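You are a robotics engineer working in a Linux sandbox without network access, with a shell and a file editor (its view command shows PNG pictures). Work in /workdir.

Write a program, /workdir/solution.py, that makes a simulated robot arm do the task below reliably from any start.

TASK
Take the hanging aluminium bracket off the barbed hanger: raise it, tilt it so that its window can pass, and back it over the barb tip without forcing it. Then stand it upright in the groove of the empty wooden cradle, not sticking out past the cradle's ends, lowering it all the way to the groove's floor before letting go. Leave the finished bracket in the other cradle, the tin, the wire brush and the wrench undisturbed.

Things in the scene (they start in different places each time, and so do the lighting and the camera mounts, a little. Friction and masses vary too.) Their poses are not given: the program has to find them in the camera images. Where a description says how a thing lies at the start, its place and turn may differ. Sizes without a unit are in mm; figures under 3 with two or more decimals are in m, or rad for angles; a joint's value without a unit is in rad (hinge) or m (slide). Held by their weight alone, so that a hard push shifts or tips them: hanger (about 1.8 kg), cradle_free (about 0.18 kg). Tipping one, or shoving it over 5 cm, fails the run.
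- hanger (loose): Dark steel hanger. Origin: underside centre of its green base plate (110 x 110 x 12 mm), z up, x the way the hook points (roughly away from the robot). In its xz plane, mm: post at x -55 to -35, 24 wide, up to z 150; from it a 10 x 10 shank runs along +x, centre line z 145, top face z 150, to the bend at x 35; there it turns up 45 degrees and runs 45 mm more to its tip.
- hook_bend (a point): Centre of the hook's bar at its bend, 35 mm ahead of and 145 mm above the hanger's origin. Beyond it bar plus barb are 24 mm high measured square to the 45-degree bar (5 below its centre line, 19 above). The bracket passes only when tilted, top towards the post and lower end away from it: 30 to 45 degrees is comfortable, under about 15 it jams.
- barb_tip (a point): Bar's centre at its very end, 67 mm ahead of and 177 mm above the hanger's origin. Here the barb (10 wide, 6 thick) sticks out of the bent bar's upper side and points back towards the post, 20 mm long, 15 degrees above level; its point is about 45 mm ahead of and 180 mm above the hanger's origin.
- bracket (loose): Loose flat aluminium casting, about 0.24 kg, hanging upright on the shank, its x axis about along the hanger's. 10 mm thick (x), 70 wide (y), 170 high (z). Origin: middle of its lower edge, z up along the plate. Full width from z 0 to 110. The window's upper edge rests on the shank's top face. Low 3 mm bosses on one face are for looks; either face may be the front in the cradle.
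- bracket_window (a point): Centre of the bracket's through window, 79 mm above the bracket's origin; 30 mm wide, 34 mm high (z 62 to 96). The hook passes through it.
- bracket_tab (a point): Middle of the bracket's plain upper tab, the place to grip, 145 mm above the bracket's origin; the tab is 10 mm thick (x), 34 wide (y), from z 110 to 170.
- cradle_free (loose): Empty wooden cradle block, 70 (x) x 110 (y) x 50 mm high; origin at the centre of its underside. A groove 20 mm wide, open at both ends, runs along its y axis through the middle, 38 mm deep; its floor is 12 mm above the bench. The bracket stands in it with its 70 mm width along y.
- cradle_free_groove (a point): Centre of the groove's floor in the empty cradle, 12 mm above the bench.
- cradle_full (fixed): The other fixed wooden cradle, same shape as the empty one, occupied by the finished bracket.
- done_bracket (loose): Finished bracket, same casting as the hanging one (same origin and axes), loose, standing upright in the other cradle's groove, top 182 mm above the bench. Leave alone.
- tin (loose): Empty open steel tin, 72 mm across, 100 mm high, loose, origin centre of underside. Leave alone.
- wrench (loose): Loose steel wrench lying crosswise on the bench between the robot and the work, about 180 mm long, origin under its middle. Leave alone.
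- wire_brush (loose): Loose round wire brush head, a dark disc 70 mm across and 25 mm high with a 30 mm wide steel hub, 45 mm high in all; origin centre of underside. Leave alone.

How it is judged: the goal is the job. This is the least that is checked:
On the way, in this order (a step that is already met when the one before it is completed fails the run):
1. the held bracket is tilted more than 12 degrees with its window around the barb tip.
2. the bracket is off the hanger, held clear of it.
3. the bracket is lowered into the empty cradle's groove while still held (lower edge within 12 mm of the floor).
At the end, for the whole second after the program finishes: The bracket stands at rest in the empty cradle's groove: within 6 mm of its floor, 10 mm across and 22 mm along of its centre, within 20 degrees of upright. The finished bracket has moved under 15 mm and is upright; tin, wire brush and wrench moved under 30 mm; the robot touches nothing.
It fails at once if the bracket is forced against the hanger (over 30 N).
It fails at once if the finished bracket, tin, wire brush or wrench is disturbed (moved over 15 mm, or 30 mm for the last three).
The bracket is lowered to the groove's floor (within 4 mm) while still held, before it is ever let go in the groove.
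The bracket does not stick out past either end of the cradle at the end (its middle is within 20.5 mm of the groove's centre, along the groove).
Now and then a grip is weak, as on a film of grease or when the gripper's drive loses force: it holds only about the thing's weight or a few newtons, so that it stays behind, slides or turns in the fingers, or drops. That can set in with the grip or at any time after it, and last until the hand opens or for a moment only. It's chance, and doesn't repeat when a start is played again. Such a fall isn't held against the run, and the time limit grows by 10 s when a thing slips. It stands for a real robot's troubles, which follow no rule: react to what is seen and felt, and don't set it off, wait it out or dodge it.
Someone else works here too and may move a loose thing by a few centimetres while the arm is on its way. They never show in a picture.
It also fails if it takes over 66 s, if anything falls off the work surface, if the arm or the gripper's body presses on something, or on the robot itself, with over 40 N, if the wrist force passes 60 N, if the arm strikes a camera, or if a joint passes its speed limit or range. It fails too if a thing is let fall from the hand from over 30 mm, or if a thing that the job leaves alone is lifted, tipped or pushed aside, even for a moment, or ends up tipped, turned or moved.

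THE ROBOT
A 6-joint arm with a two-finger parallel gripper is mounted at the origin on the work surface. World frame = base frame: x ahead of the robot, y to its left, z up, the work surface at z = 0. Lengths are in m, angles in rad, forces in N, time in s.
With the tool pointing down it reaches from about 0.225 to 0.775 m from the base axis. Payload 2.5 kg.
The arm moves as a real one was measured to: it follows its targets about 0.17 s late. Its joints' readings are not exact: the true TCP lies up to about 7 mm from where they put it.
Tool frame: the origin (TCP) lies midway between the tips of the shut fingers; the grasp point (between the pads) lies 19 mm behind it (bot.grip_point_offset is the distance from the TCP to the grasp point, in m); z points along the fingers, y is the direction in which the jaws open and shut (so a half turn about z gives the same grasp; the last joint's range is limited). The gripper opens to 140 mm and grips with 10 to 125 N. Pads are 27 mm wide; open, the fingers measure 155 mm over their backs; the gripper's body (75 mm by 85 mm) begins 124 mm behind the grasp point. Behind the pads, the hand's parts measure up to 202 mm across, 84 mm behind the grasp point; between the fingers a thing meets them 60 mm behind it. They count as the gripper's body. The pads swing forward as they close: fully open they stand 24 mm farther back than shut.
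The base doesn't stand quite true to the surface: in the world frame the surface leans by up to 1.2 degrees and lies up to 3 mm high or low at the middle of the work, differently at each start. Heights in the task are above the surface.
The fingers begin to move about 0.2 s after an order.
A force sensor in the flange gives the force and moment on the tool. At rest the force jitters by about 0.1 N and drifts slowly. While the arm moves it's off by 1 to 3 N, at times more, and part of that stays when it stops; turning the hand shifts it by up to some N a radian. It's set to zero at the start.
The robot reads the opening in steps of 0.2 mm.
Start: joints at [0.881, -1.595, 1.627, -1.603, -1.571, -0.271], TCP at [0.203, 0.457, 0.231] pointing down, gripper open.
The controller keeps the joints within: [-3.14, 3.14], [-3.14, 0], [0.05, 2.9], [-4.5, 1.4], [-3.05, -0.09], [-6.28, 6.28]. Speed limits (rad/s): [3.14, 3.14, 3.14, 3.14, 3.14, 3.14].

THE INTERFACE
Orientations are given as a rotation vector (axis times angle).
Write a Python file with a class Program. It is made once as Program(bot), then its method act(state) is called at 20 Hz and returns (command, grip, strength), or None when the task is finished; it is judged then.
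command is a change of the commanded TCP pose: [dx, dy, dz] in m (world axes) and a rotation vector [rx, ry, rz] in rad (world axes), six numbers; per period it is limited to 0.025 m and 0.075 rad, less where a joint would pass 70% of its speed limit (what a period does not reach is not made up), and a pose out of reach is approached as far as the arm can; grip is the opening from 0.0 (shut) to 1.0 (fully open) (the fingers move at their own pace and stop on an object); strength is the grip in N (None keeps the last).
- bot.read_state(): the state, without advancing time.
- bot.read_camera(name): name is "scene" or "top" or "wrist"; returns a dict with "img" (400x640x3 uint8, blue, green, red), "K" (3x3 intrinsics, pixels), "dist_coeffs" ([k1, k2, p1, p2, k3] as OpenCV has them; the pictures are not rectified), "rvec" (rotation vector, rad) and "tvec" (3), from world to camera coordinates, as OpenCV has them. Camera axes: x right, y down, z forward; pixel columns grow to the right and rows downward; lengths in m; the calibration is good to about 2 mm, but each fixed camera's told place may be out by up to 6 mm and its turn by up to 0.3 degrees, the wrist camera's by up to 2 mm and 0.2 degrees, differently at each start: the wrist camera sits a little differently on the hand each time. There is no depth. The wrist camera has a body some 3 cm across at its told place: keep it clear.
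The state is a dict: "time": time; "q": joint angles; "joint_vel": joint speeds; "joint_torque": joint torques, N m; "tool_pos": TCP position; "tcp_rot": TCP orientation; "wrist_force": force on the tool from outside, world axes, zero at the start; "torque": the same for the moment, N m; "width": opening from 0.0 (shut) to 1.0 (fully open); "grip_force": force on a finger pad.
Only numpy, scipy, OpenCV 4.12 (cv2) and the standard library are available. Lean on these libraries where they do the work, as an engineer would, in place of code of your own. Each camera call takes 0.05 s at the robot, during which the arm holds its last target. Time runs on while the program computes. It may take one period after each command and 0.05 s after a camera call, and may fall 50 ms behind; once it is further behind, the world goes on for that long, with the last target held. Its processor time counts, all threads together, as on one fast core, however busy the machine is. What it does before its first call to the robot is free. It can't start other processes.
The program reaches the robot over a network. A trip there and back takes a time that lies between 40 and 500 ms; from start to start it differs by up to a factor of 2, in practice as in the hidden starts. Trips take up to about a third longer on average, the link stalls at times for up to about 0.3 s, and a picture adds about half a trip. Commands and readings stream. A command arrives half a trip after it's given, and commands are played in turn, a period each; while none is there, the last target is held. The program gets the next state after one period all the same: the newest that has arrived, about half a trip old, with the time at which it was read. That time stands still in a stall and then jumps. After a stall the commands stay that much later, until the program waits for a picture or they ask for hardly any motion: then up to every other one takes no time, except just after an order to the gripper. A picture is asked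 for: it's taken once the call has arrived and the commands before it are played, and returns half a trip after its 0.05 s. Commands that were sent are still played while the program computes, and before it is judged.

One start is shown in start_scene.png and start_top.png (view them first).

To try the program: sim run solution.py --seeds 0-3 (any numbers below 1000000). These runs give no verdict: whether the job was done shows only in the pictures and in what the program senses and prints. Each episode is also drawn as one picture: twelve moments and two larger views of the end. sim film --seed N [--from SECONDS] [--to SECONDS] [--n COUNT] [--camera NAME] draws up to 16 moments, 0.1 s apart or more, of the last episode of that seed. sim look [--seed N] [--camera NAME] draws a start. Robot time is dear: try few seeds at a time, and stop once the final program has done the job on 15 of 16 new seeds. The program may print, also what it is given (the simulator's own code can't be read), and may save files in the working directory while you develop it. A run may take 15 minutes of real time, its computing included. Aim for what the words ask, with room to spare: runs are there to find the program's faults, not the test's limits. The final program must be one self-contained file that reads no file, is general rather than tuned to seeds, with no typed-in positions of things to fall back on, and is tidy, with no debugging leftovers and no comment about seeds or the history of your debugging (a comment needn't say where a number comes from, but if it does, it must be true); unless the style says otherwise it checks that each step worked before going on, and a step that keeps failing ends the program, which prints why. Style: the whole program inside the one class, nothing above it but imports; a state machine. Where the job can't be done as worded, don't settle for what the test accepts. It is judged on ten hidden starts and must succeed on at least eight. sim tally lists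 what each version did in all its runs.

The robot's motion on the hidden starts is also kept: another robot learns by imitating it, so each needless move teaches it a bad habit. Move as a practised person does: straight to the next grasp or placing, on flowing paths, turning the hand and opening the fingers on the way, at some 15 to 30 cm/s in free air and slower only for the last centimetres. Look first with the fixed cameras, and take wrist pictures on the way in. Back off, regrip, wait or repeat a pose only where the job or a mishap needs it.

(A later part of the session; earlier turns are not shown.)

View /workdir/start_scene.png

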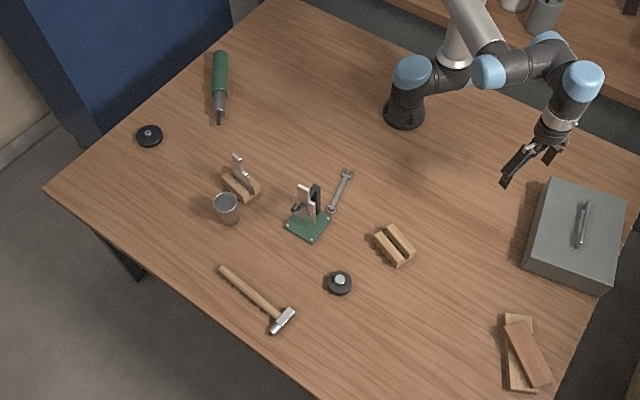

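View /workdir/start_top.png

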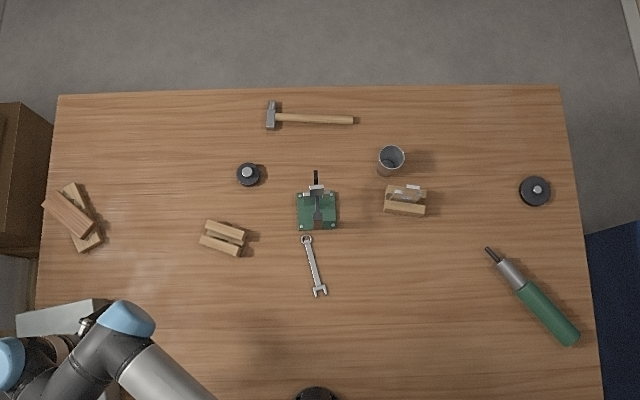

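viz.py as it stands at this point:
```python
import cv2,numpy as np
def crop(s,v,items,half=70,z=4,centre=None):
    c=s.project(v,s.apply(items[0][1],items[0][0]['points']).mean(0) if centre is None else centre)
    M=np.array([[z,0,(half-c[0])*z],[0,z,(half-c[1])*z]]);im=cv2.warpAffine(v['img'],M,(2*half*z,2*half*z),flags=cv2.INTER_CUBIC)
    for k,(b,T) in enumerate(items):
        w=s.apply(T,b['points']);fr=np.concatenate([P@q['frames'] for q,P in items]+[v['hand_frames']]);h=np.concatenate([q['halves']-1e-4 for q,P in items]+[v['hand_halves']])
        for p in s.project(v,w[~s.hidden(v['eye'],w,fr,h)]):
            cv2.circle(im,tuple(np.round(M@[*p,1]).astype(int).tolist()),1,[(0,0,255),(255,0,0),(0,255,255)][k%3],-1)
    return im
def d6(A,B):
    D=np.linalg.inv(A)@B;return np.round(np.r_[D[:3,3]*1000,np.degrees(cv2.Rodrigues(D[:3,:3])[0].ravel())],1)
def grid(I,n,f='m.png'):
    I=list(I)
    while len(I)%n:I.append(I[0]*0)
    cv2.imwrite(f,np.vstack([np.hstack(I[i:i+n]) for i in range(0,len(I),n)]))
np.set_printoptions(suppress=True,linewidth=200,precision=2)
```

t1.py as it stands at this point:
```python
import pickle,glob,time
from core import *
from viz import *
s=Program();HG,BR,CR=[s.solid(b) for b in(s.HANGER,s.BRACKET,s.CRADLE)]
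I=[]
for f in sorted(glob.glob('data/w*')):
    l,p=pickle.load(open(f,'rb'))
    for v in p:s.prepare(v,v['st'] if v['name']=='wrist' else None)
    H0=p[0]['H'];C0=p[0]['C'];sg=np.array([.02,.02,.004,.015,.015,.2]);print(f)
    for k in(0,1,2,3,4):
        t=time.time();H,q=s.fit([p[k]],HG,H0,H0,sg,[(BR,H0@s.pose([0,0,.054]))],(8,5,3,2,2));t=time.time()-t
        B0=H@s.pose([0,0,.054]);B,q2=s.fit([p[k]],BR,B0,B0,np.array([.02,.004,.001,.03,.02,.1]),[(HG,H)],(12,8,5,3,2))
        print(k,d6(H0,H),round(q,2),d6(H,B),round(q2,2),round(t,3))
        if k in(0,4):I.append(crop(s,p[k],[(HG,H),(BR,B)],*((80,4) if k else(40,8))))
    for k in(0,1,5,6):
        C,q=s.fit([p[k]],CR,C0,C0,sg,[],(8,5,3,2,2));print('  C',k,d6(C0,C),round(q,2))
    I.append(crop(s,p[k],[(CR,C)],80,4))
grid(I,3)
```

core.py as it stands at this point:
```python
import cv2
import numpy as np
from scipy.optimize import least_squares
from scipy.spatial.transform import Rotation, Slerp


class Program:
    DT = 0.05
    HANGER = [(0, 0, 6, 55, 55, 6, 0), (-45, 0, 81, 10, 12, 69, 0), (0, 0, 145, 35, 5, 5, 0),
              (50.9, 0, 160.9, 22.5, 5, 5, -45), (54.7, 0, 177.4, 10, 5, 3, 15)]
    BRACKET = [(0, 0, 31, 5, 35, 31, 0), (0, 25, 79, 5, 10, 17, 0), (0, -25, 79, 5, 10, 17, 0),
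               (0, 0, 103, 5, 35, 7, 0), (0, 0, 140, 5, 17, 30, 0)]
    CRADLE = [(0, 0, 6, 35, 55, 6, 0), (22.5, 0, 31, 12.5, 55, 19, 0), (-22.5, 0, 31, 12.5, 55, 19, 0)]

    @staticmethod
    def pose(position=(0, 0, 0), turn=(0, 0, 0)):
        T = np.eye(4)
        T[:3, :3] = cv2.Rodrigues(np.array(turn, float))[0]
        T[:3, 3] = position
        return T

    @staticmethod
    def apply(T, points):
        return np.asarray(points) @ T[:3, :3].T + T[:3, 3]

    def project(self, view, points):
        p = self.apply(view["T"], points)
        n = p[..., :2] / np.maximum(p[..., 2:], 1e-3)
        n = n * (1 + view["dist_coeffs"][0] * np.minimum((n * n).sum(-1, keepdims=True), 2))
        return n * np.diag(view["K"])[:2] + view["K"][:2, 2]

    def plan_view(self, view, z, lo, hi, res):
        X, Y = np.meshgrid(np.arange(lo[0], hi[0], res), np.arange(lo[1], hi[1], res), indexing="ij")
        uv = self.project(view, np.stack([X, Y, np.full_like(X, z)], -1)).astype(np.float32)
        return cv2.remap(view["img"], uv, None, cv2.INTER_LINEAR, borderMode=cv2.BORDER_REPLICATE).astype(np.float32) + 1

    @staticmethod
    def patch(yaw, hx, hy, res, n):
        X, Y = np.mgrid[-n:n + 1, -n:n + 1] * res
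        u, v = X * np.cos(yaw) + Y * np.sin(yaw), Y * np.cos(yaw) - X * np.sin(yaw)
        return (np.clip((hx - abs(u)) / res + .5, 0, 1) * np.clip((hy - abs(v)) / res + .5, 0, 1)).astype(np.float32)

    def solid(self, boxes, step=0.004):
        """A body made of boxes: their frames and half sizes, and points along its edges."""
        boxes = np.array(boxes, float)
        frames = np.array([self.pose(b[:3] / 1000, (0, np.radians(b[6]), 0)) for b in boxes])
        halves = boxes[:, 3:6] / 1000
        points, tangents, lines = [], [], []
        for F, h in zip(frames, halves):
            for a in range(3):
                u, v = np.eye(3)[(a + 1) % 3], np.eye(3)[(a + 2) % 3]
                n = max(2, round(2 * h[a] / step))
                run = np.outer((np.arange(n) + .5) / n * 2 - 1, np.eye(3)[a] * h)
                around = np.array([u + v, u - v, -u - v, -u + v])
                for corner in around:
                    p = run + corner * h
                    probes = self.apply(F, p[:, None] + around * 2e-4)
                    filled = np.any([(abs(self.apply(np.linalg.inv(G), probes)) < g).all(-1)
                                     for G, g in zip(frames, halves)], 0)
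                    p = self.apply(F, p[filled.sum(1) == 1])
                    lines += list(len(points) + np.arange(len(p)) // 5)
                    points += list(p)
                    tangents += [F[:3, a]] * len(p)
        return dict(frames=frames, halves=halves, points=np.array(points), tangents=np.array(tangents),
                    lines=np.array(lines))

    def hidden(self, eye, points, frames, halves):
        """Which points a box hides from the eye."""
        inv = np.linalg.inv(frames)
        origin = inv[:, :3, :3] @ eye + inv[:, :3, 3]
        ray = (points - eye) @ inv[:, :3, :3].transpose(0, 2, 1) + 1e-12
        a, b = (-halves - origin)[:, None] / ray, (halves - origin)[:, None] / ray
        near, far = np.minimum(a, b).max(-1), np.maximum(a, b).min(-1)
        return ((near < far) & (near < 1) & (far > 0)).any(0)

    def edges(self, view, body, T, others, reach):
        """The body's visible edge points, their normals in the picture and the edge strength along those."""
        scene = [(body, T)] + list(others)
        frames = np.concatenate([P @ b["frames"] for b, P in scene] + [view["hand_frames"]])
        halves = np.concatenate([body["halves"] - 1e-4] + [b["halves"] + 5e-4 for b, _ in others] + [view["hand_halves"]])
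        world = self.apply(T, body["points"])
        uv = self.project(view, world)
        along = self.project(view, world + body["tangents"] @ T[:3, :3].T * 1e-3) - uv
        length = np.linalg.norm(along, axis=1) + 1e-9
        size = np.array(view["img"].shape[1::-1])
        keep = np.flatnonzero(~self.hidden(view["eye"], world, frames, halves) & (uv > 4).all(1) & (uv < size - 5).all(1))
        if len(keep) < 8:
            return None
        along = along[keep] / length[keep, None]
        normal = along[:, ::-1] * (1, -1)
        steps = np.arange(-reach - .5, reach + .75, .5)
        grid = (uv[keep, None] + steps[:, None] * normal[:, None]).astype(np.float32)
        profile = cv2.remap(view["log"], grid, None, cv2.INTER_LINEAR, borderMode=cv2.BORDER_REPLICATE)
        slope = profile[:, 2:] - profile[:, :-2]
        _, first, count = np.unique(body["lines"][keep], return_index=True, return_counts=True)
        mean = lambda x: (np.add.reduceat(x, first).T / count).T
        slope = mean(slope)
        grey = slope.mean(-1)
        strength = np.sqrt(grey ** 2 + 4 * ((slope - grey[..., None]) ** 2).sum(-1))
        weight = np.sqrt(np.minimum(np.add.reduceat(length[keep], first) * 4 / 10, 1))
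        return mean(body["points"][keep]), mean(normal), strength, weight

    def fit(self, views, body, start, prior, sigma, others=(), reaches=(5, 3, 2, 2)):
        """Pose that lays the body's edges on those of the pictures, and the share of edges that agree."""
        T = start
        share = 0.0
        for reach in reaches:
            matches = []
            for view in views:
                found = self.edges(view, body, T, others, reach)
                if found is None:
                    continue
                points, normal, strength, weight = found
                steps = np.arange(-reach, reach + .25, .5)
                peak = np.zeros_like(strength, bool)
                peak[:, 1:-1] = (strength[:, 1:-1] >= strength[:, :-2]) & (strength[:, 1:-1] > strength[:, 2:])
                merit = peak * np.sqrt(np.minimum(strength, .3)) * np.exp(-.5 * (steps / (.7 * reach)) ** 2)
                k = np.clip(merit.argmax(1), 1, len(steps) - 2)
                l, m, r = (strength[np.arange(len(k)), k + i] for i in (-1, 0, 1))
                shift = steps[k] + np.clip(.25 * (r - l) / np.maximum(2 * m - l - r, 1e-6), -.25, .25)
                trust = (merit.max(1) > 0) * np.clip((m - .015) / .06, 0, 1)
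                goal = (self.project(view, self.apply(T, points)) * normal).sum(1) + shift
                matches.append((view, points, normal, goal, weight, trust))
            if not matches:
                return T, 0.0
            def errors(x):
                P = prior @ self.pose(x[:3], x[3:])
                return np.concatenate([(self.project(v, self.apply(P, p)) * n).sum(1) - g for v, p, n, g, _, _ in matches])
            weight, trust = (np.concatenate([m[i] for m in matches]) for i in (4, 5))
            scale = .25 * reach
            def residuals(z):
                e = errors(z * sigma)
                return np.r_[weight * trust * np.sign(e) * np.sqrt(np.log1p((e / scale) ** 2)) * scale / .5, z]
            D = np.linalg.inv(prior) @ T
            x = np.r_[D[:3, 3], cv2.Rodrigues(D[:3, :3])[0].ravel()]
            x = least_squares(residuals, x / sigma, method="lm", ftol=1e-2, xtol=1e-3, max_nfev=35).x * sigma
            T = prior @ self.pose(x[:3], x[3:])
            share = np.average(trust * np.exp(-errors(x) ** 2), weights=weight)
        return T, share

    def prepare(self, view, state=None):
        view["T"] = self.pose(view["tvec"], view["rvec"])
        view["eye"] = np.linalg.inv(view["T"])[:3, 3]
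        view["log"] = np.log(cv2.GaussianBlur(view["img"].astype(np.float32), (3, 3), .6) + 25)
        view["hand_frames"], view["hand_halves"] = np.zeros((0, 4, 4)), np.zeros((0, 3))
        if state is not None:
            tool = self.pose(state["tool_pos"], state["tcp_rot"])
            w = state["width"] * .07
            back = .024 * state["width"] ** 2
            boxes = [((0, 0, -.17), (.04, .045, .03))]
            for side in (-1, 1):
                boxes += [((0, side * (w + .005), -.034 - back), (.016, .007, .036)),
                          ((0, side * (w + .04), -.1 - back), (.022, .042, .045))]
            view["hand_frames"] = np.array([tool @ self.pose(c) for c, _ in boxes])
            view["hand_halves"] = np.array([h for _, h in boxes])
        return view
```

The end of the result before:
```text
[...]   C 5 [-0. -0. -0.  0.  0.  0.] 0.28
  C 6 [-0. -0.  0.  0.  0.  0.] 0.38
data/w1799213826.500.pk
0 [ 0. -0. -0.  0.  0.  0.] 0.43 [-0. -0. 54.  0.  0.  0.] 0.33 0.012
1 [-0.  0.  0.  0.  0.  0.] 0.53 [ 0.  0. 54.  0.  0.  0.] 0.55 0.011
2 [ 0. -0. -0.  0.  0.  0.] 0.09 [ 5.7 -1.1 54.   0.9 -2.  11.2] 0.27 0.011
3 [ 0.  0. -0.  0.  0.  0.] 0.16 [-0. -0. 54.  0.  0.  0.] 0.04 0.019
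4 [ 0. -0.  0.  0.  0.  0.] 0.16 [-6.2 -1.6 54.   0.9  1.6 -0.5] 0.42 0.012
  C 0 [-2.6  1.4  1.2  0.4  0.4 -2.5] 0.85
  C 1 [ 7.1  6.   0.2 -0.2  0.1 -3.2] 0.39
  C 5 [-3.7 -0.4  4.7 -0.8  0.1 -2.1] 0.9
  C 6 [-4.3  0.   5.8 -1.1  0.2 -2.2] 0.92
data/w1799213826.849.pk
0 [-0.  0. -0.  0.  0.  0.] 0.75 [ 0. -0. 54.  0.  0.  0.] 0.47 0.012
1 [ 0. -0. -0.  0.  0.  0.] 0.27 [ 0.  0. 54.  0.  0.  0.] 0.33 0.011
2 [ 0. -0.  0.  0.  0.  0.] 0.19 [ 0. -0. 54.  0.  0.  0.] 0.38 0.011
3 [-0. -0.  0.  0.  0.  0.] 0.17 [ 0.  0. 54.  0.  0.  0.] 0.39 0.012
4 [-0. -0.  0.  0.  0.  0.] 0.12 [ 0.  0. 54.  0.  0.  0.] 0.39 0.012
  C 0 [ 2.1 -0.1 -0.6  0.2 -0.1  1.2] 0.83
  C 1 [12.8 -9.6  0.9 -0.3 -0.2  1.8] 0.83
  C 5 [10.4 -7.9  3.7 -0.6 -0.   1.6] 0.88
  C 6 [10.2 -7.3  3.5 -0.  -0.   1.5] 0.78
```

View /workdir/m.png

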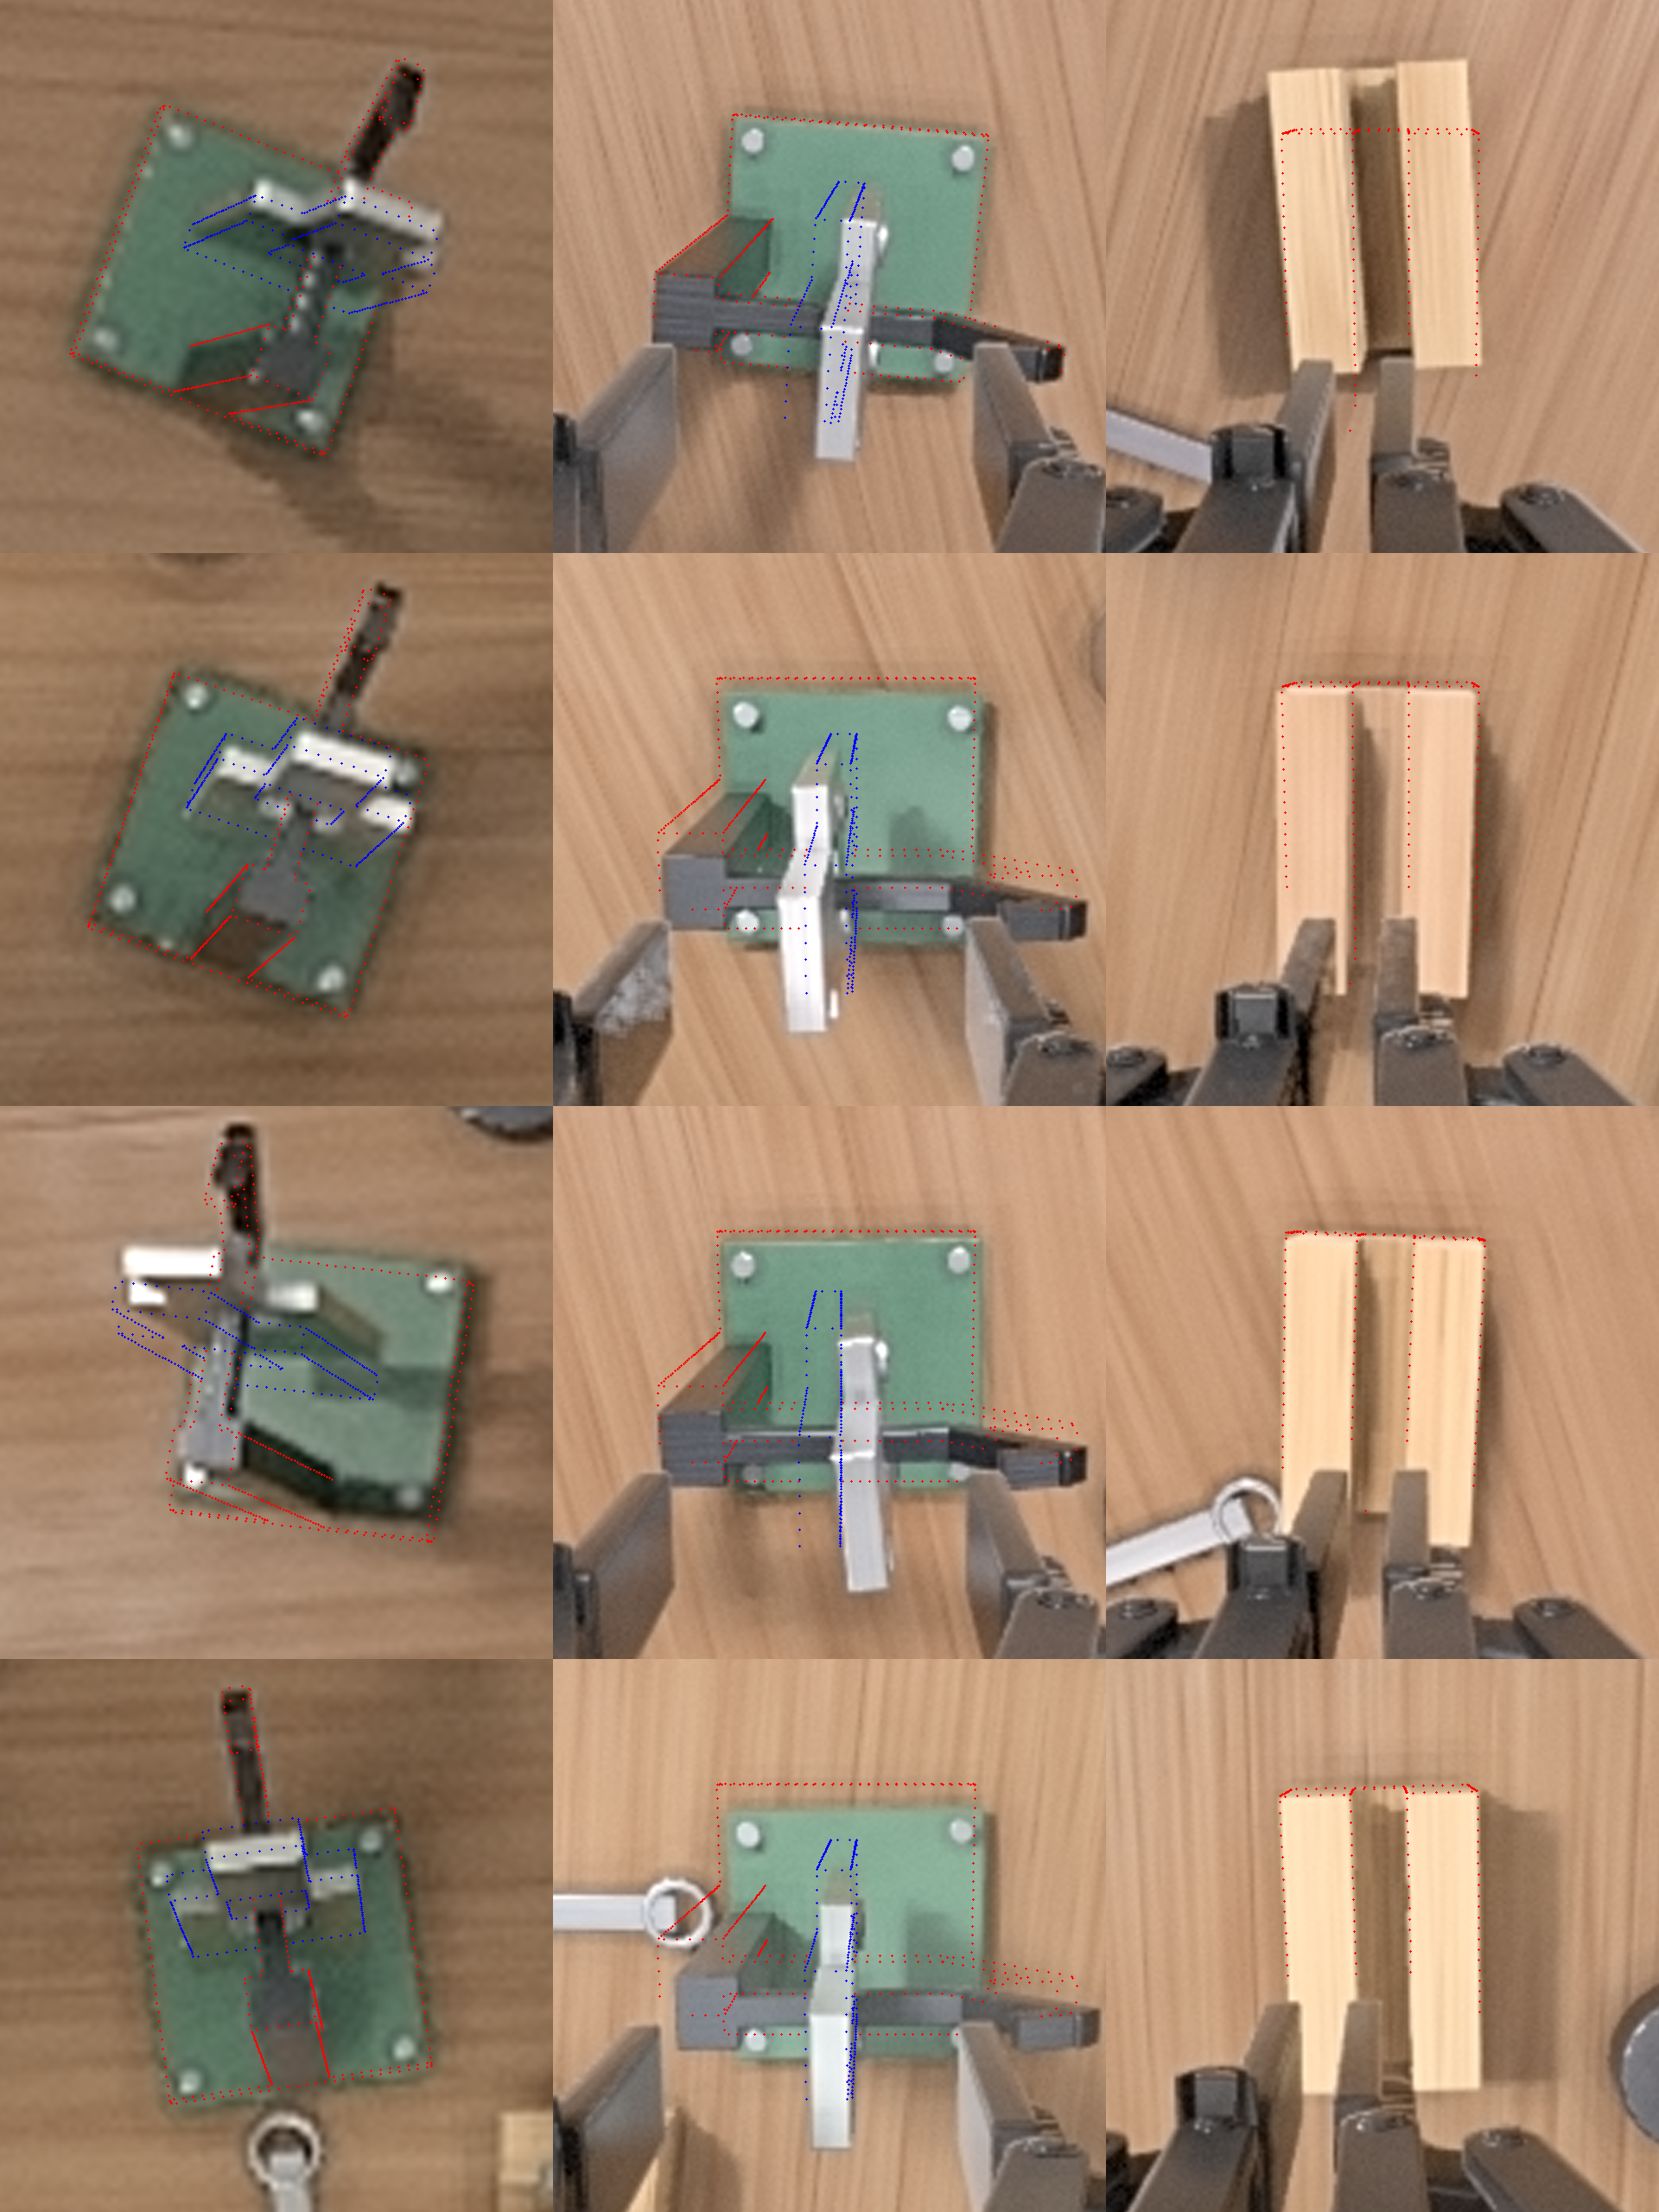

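```bash
cd /workdir; python3 - <<'E'
import re
s=open('core.py').read()
a=s.index("            def errors(x):");b=s.index("        return T, share\n")
s=s[:a]+'''            weight, trust = (np.concatenate([m[i] for m in matches]) for i in (4, 5))

            def errors(z):
                P = prior @ self.pose(*np.split(z * sigma, 2))
                return np.concatenate([(self.project(v, self.apply(P, p)) * n).sum(1) - g for v, p, n, g, _, _ in matches])

            z = z0 = self.offset(prior, T) / sigma
            e = e0 = errors(z0)
            J = approx_fprime(z0, errors, 1e-4)
            for _ in range(6):
                W = (weight * trust / .4) ** 2 / (1 + (e / (.25 * reach)) ** 2)
                z = np.linalg.solve(J.T * W @ J + np.eye(6), J.T * W @ (J @ z0 - e0))
                e = e0 + J @ (z - z0)
            T = prior @ self.pose(*np.split(z * sigma, 2))
            share = np.average(trust * np.exp(-e ** 2), weights=weight)
'''+s[b:]
s=s.replace("import least_squares","import approx_fprime")
s=s.replace('''        view["hand_frames"], view''','''        tint = view["log"] * 2 - view["log"].mean(-1, keepdims=True)
        gx, gy = (cv2.Sobel(tint, -1, *d, scale=.125) for d in ((1, 0), (0, 1)))
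        xx, xy, yy = (cv2.transform(g, np.ones((1, 3)) / 3) for g in (gx * gx, gx * gy, gy * gy))
        view["grain"] = cv2.GaussianBlur(cv2.merge([xx - yy, 2 * xy]) / (xx + yy + .003)[..., None], (5, 5), .8)
        view["hand_frames"], view''')
s+='''
    @staticmethod
    def offset(A, B):
        D = np.linalg.inv(A) @ B
        return np.r_[D[:3, 3], cv2.Rodrigues(D[:3, :3])[0].ravel()]

    def search(self, view, body, centre, spans, step, turns, others=()):
        shifts = np.stack(np.meshgrid(*[np.arange(-round(r / step), round(r / step) + 1) * step for r in spans]), -1).reshape(-1, 3)
        shifts = shifts @ centre[:3, :3].T
        best = (-1, centre)
        for turn in turns:
            T = centre @ self.pose(turn=turn)
            found = self.edges(view, body, T, others, 1)
            if found is None:
                continue
            points, normal, _, weight = found
            uv = self.project(view, self.apply(T, points) + shifts[:, None]).astype(np.float32)
            grain = cv2.remap(view["grain"], uv, None, cv2.INTER_LINEAR)
            wanted = np.c_[normal[:, 0] ** 2 - normal[:, 1] ** 2, 2 * normal.prod(1)] * weight[:, None] ** 2
            score = grain.reshape(len(shifts), -1) @ wanted.ravel() / (weight ** 2).sum()
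            if score.max() > best[0]:
                best = (score.max(), self.pose(shifts[score.argmax()]) @ T)
        return best[1],best[0]
'''
open('core.py','w').write(s)
E
cat > t1.py <<'E'
import pickle,glob,time
from core import *
from viz import *
s=Program();HG,BR,CR=[s.solid(b) for b in(s.HANGER,s.BRACKET,s.CRADLE)]
I=[];Y=lambda *a:[(0,0,np.radians(x)) for x in np.arange(*a)]
for f in sorted(glob.glob('data/w*')):
    l,p=pickle.load(open(f,'rb'))
    t=time.time()
    for v in p:s.prepare(v,v['st'] if v['name']=='wrist' else None)
    H0=p[0]['H'];C0=p[0]['C'];sg=np.array([.02,.02,.004,.015,.015,.2]);print(f,(time.time()-t)/7)
    for k in(0,1,2,3,4):
        t=time.time();H,sc=s.search(p[k],HG,H0,(.045,.045,0),.003,Y(-12,13,4));t=time.time()-t
        H,q=s.fit([p[k]],HG,H,H,sg,[(BR,H@s.pose([0,0,.054]))],(4,3,2,2))
        B0,sb=s.search(p[k],BR,H@s.pose([0,0,.054]),(.026,.008,0),.002,Y(-9,10,3),[(HG,H)]);B,q2=s.fit([p[k]],BR,B0,B0,np.array([.02,.004,.001,.02,.02,.1]),[(HG,H)],(3,2,2))
        print(k,d6(H0,H),round(sc,2),round(q,2),d6(H,B),round(sb,2),round(q2,2),round(t,3))
        if k in(0,4):I.append(crop(s,p[k],[(HG,H),(BR,B)],*((80,4) if k else(40,8))))
    for k in(0,1,5,6):
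        C,sc=s.search(p[k],CR,C0,(.045,.045,0),.003,Y(-12,13,4))
        C,q=s.fit([p[k]],CR,C,C,sg,[],(4,3,2,2));print('  C',k,d6(C0,C),round(sc,2),round(q,2))
    I.append(crop(s,p[k],[(CR,C)],80,4))
grid(I,3)
for st,c,g in l[::3]:print(round(st['time'],2),st['tool_pos']*1000,(c[:3,3]-st['tool_pos'])*1000,st['wrist_force'],g,round(st['width'],3))
E
OMP_NUM_THREADS=1 python3 t1.py
```

View /workdir/m.png

```text
data/w1799213826.127.pk 0.010423592158726283
0 [-2.1 -7.3 -4.5  0.4 -1.  -4.8] 0.42 0.74 [ 7.7  0.3 54.  -0.1 -0.1  1. ] 0.4 0.77 0.041
1 [ 1.6  0.4 -1.7  0.4 -0.4 -5.3] 0.42 0.64 [ 7.   1.  54.  -0.  -0.1  1.8] 0.23 0.54 0.041
2 [-1.  -7.7 -2.6  0.3 -1.7 -4.9] 0.53 0.8 [ 9.   0.5 54.  -0.4  0.2  2.1] 0.53 0.88 0.033
3 [-1.4 -6.8 -1.5  0.4 -1.5 -4.5] 0.39 0.85 [ 6.3  0.2 54.1 -0.3  0.6 -1.2] 0.54 0.8 0.038
4 [-1.3 -6.9 -1.7  0.4 -1.5 -4.5] 0.43 0.81 [ 6.  -0.  54.1 -0.4  0.6 -1.7] 0.54 0.82 0.038
  C 0 [-0.5 -2.3  1.7 -0.1  0.9  3.3] 0.7 0.92
  C 1 [ 5.   0.2 -0.7 -0.5  0.7  3.7] 0.62 0.95
  C 5 [ 4.1 -1.4  2.6 -0.6  0.   3.5] 0.6 0.83
  C 6 [-1.2 23.6  2.2 -0.2  0.   3.5] 0.62 0.92
data/w1799213826.165.pk 0.009000437600272042
0 [ 2.6 -0.2 -2.5  0.8  0.5 -1.1] 0.41 0.82 [-7.1  0.1 54.  -0.  -0.1  3.1] 0.48 0.82 0.042
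1 [-10.4  -5.5  -0.6   0.9   0.1  -1.4] 0.37 0.73 [-7.9  1.4 54.   0.1  0.4  3.2] 0.34 0.75 0.041
2 [ 2.6 -7.1  1.3  0.4 -0.3 -1.2] 0.45 0.75 [-5.8  1.4 54.1  0.1 -0.4  5.2] 0.56 0.67 0.033
3 [ 2.3 -5.5  3.6  0.6 -0.2 -0.8] 0.41 0.8 [-10.1   0.5  54.   -0.2   1.    0.8] 0.49 0.72 0.04
4 [ 2.3 -5.5  4.6  0.5 -0.2 -0.8] 0.39 0.77 [-9.4 -0.2 54.1 -0.4  0.8  1.8] 0.5 0.62 0.039
  C 0 [ 0.1  0.9  0.9  0.1 -0.5 -1.5] 0.58 0.91
  C 1 [-15.3   3.    0.4  -0.    0.5  -1.6] 0.56 0.77
  C 5 [-2.5 -1.5  8.3 -0.7  0.2 -1. ] 0.58 0.88
  C 6 [-2.2 -1.4  7.7 -1.3  0.2 -1. ] 0.55 0.86
data/w1799213826.500.pk 0.009385483605521066
0 [ 5.4  1.5 -2.2  1.1  0.7  1.3] 0.54 0.74 [ 8.5  0.2 54.  -0.1 -0.7  3.2] 0.41 0.85 0.042
1 [-6.9  2.1 -1.9  0.8  0.   1.4] 0.39 0.83 [ 8.   1.1 54.  -0.   0.2  5.4] 0.33 0.69 0.041
2 [ 3.4 -4.   3.9  1.1 -1.   1.8] 0.5 0.83 [ 6.7 -2.2 54.  -0.3  0.9  2.2] 0.48 0.81 0.03
3 [ 3.3 -3.3  6.   1.1 -0.7  1.3] 0.44 0.85 [ 7.8  0.5 53.9 -0.   0.1  4.5] 0.49 0.61 0.039
4 [ 3.2 -3.1  4.3  1.2 -1.   1.3] 0.43 0.82 [ 5.6  1.2 54.   0.2  1.1  1.3] 0.48 0.71 0.04
  C 0 [-3.   1.3  2.1  0.7  0.6 -2.5] 0.58 0.86
  C 1 [-12.8   6.8   0.5   0.1   0.2  -2.4] 0.58 0.77
  C 5 [-3.7 -0.4  5.6 -1.1  0.1 -2.1] 0.58 0.9
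  C 6 [-4.3  0.   6.4 -1.3  0.2 -2.2] 0.61 0.93
data/w1799213826.849.pk 0.009051254817417689
0 [-3.4  0.9 -3.   0.4  0.9  0.8] 0.42 0.88 [-4.4 -0.2 54.  -0.2 -0.  -0.8] 0.41 0.85 0.042
1 [ 5.2 -9.4 -2.4  0.5  0.3  1. ] 0.36 0.79 [-5.8  0.  54.  -0.4  1.  -1.3] 0.37 0.79 0.041
2 [  4.6 -10.9   4.1  -0.4   0.5   0.4] 0.42 0.77 [-5.7  0.2 54.  -0.1  0.  -1.9] 0.61 0.87 0.034
3 [  4.7 -10.    2.5   0.1  -0.1   0.9] 0.38 0.79 [-6.1  0.9 54.   0.1  1.  -2.5] 0.58 0.73 0.039
4 [ 4.5 -9.9  4.  -0.1  0.6  0.9] 0.37 0.73 [-6.3 -0.2 54.  -0.1  0.2 -2.3] 0.61 0.79 0.039
  C 0 [ 2.2  0.  -0.9  0.3 -0.2  1.2] 0.6 0.83
  C 1 [13.2 -9.6  1.5 -0.4 -0.3  1.8] 0.6 0.84
  C 5 [10.5 -7.9  4.  -0.7 -0.1  1.5] 0.57 0.88
  C 6 [10.3 -7.3  4.2 -0.1 -0.1  1.5] 0.55 0.79
0.0 [203.33 456.8  231.2 ] [0.   0.   1.93] [0. 0. 0.] 0.45 1.0
0.59 [203.28 456.75 231.4 ] [ 0.06  0.05 24.01] [-0.13 -0.03 -0.48] 0.45 1.0
0.74 [203.22 456.68 240.18] [ 0.11  0.12 44.96] [-0.04  0.34 -1.98] 0.45 0.944
0.88 [203.46 456.95 262.48] [-0.13 -0.15 37.52] [-0.15  0.36 -0.87] 0.45 0.691
1.03 [203.61 457.14 287.34] [ 3.05 -3.97 12.56] [-0.17 -0.31  1.51] 0.45 0.453
1.19 [204.39 455.95 297.88] [ 11.71 -13.1    1.72] [-0.54  0.55 -0.06] 0.45 0.449
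1.33 [209.1  450.6  299.41] [ 21.73 -23.83  -0.27] [-0.1   0.63  0.41] 0.45 0.449
1.47 [218.11 440.78 299.45] [ 31.88 -34.94  -0.9 ] [ 0.01  1.23 -0.37] 0.45 0.449
1.63 [234.35 423.23 299.05] [ 38.41 -42.26  -1.21] [-0.64  1.52 -0.38] 0.45 0.449
1.79 [254.99 400.92 298.44] [ 43.33 -47.86  -1.4 ] [-1.04  1.52  0.34] 0.45 0.449
1.94 [278.23 375.75 297.73] [ 47.58 -52.72  -1.54] [ 1.29  1.67 -0.24] 0.45 0.449
2.08 [302.63 349.3  296.98] [ 51.78 -57.51  -1.68] [ 1.    1.8  -0.05] 0.45 0.449
2.23 [330.18 319.35 296.12] [ 53.12 -59.1   -1.72] [ 1.8   1.13 -0.46] 0.45 0.449
2.39 [360.29 286.54 295.16] [ 51.33 -57.23  -1.64] [1.08 1.28 0.64] 0.45 0.449
2.54 [388.96 255.25 294.28] [ 49.6  -55.37  -1.59] [0.67 1.7  0.06] 0.45 0.449
2.69 [416.86 224.7  293.41] [ 46.42 -51.81  -1.5 ] [1.   1.01 0.39] 0.45 0.449
2.84 [443.22 195.77 292.62] [ 41.73 -46.54  -1.38] [1.39 1.17 0.09] 0.45 0.449
2.99 [467.2  169.39 291.86] [ 35.52 -39.58  -1.17] [ 0.68  1.18 -0.26] 0.45 0.449
3.14 [487.97 146.47 291.18] [ 27.81 -30.92  -0.9 ] [1.32 1.55 0.04] 0.45 0.449
3.29 [504.69 127.99 290.62] [ 18.58 -20.62  -0.58] [ 1.94  2.12 -0.6 ] 0.45 0.449
3.44 [516.57 114.84 290.22] [ 8.29 -9.95 -0.89] [1.55 1.25 0.51] 0.45 0.449
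3.74 [524.45 105.98 289.89] [  1.5  -11.48  -8.92] [ 1.41  2.3  -0.03] 0.45 0.449
3.89 [525.24 101.66 286.71] [  2.45 -23.66 -19.02] [1.23 2.26 0.72] 0.45 0.449
4.04 [526.6   89.75 277.18] [  2.69 -27.03 -21.77] [1.23 2.76 0.22] 0.45 0.449
4.18 [528.15  75.01 265.29] [  1.85 -19.01 -15.29] [ 1.36  1.5  -0.  ] 0.45 0.449
4.49 [529.87  57.   250.79] [ 0.13 -1.   -0.79] [ 1.41  1.86 -0.14] 0.45 0.449
4.64 [529.98  56.16 250.14] [ 0.02 -0.16 -0.14] [1.35 1.75 0.21] 0.45 0.449
4.79 [530.    56.01 250.02] [ 0.   -0.01 -0.02] [1.24 2.   0.26] 0.45 0.449
5.1 [529.99  56.01 249.98] [0.3  1.47 0.38] [ 1.28  2.21 -0.34] 0.07 0.449
5.25 [530.05  56.31 250.07] [1.67 8.45 2.08] [ 1.03  1.7  -0.26] 0.07 0.449
5.4 [530.73  59.7  250.9 ] [ 3.43 17.52  4.3 ] [ 1.18  0.84 -0.18] 0.07 0.305
5.54 [532.31  67.64 252.85] [ 5.1  26.15  6.41] [2.01 1.32 0.22] 0.07 0.075
5.7 [535.11  81.57 256.24] [ 6.16 31.91  7.85] [ 1.12  0.95 -0.58] 0.07 0.07
5.85 [538.53  98.76 260.53] [ 7.   36.46  8.89] [ 1.15  1.24 -0.28] 0.07 0.07
6.0 [542.51 118.81 265.47] [ 7.49 39.19  9.53] [0.41 0.48 0.18] 0.07 0.07
6.15 [546.76 140.39 270.77] [ 7.7  40.39  9.82] [ 1.37  1.6  -0.1 ] 0.07 0.07
6.29 [550.84 161.02 275.84] [ 7.89 41.5  10.07] [ 1.55  1.39 -0.18] 0.07 0.07
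6.45 [555.45 184.57 281.62] [ 7.14 37.63  9.12] [ 1.63  1.17 -0.44] 0.07 0.07
6.6 [559.6  205.81 286.81] [ 6.24 32.97  7.99] [ 1.31  1.56 -0.48] 0.07 0.07
6.75 [563.29 224.82 291.47] [ 5.   26.42  6.38] [1.5  1.43 0.11] 0.07 0.07
6.9 [566.32 240.56 295.28] [ 3.39 17.97  4.36] [ 1.19  1.33 -0.4 ] 0.07 0.07
7.05 [568.48 251.97 298.13] [1.52 8.03 0.86] [ 1.62  1.18 -0.51] 0.07 0.07
7.35 [569.97 259.68 299.77] [  0.03   0.32 -13.83] [0.79 0.79 0.12] 0.07 0.07
7.49 [570.14 259.97 295.52] [ -0.14   0.03 -32.12] [1.18 1.29 1.08] 0.07 0.07
7.65 [570.27 260.05 279.53] [ -0.27  -0.05 -41.06] [1.05 0.79 0.74] 0.07 0.07
7.8 [570.3  260.07 256.97] [ -0.3   -0.07 -38.66] [0.6  1.14 1.28] 0.07 0.07
7.95 [570.2  260.04 233.79] [ -0.2   -0.04 -23.79] [1.91 1.39 0.27] 0.07 0.07
8.09 [569.98 260.01 217.7 ] [ 0.02 -0.01 -7.7 ] [ 1.07  1.38 -0.31] 0.07 0.07
8.25 [569.96 259.99 211.25] [ 0.04  0.01 -1.25] [ 0.9   1.4  -0.21] 0.07 0.07
8.4 [569.98 259.99 210.19] [ 0.02  0.01 -0.19] [1.35 1.31 0.31] 0.07 0.07
```

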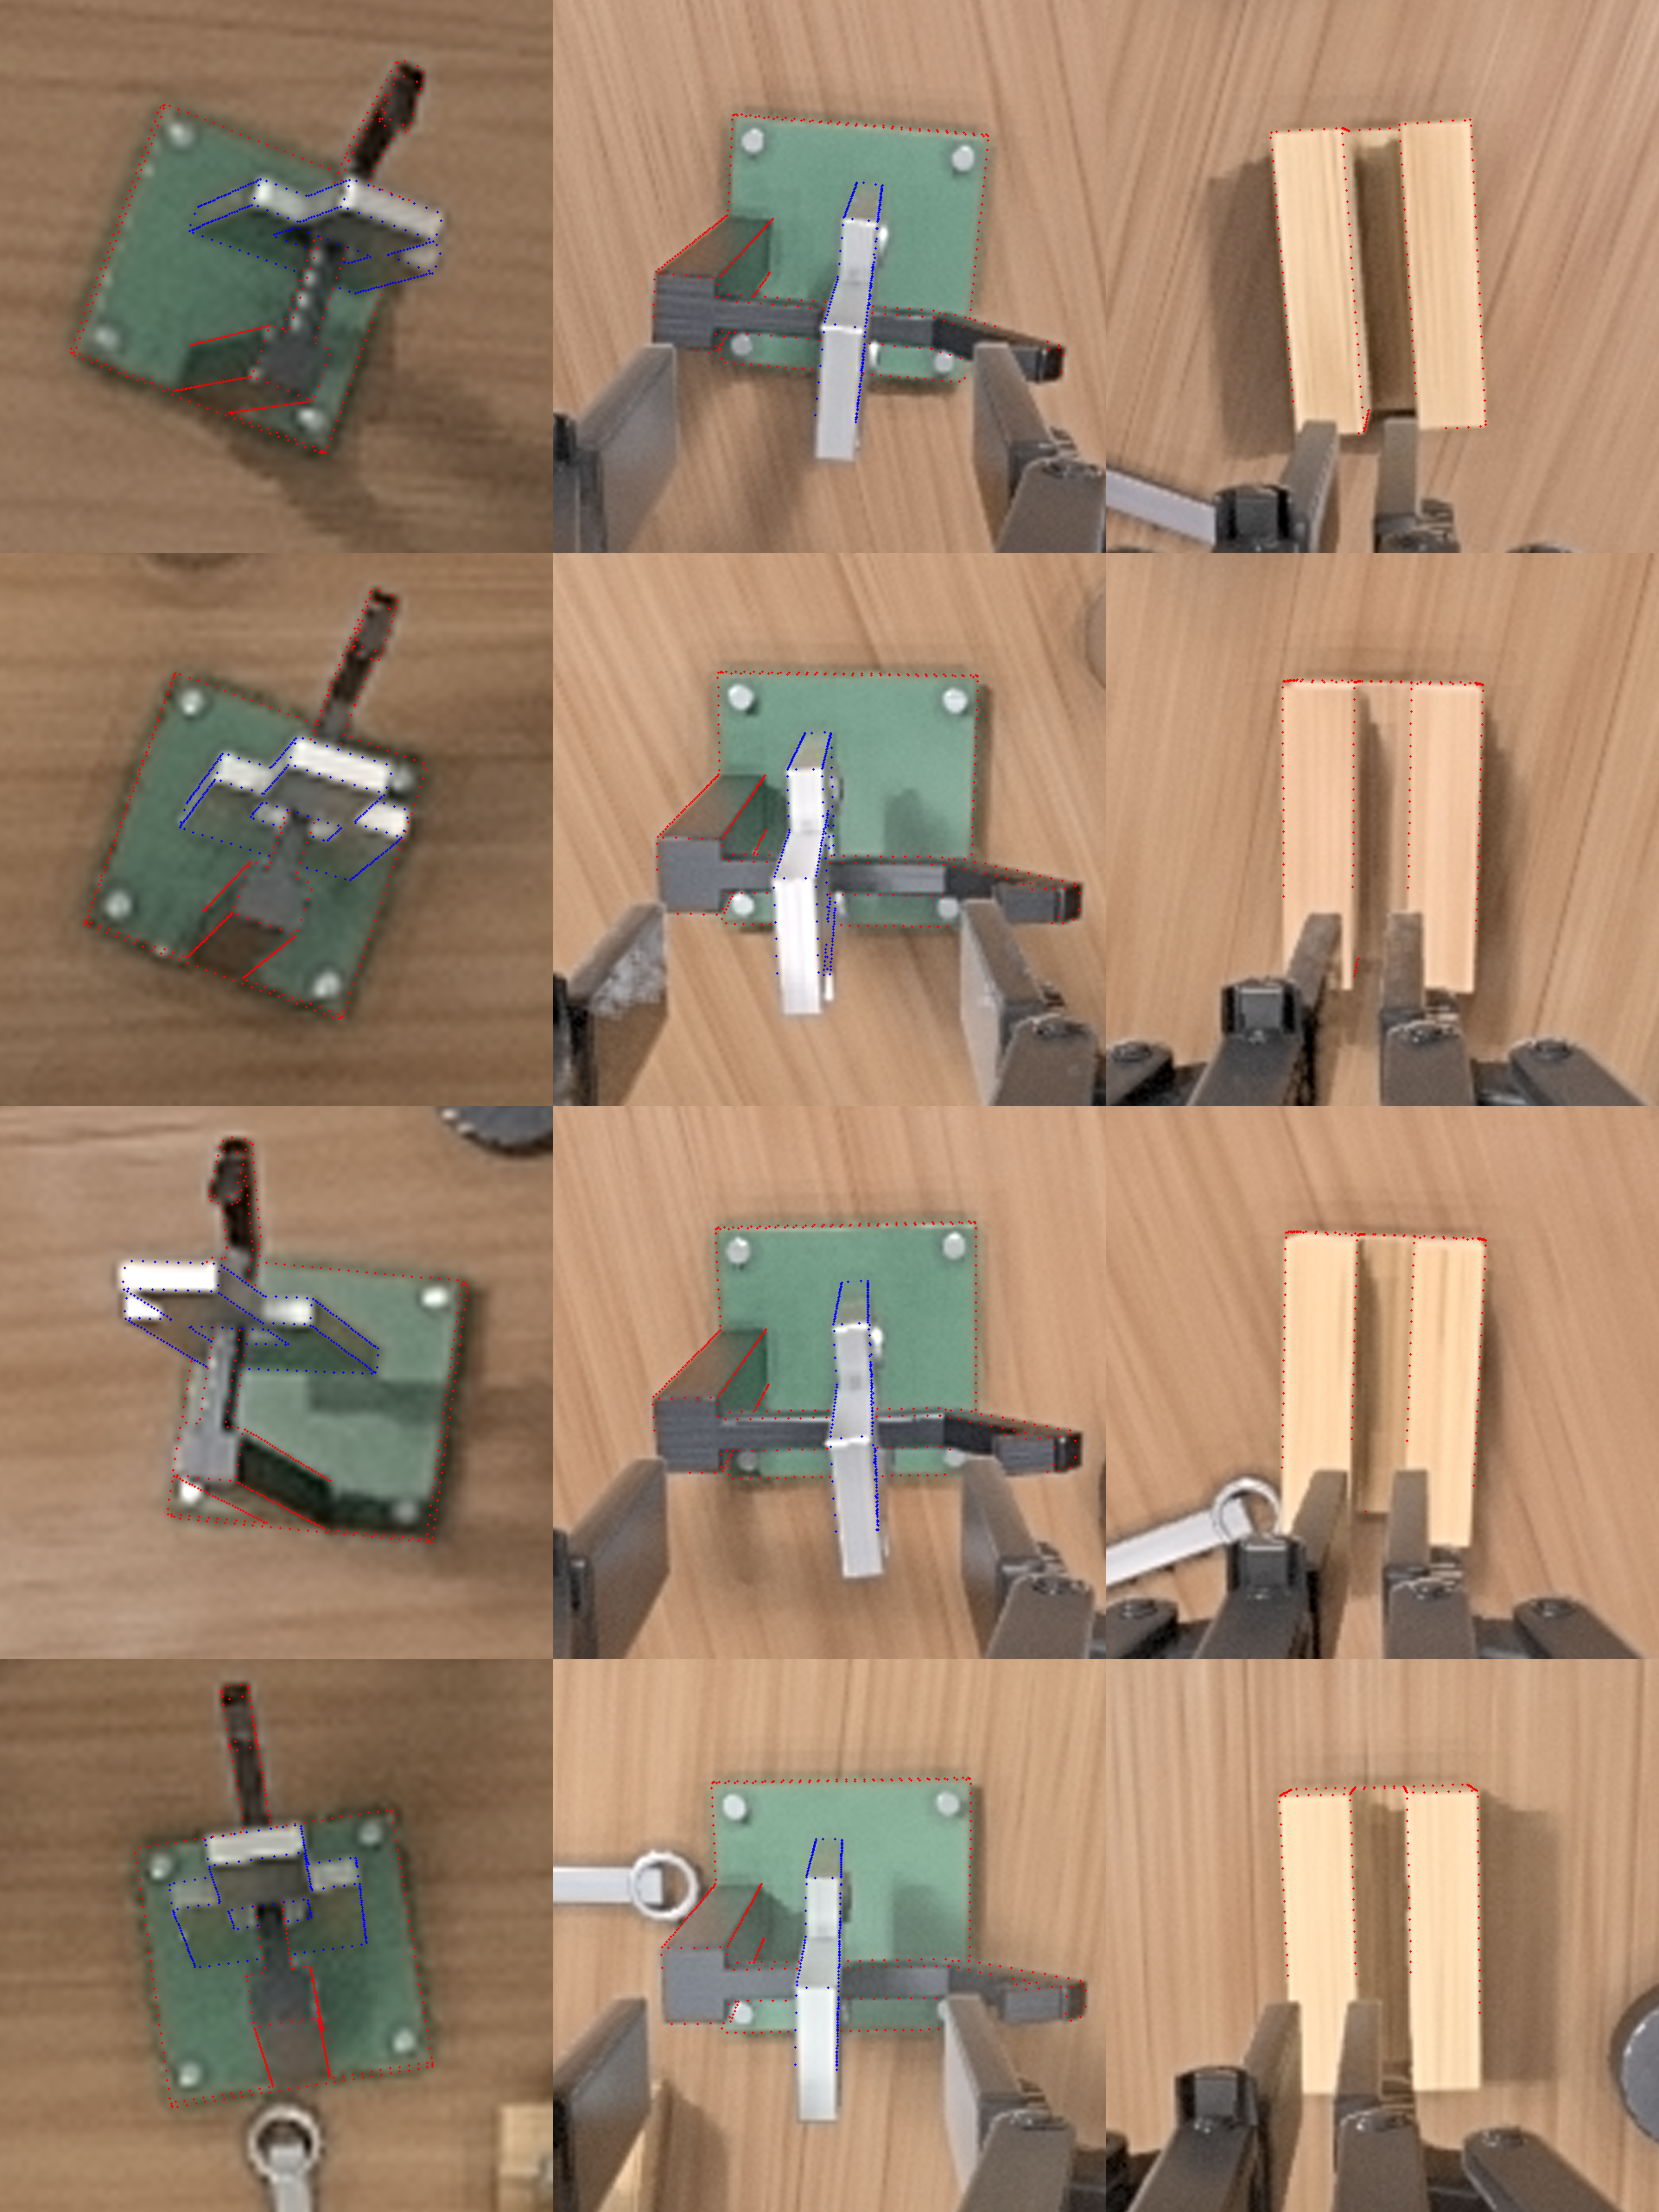

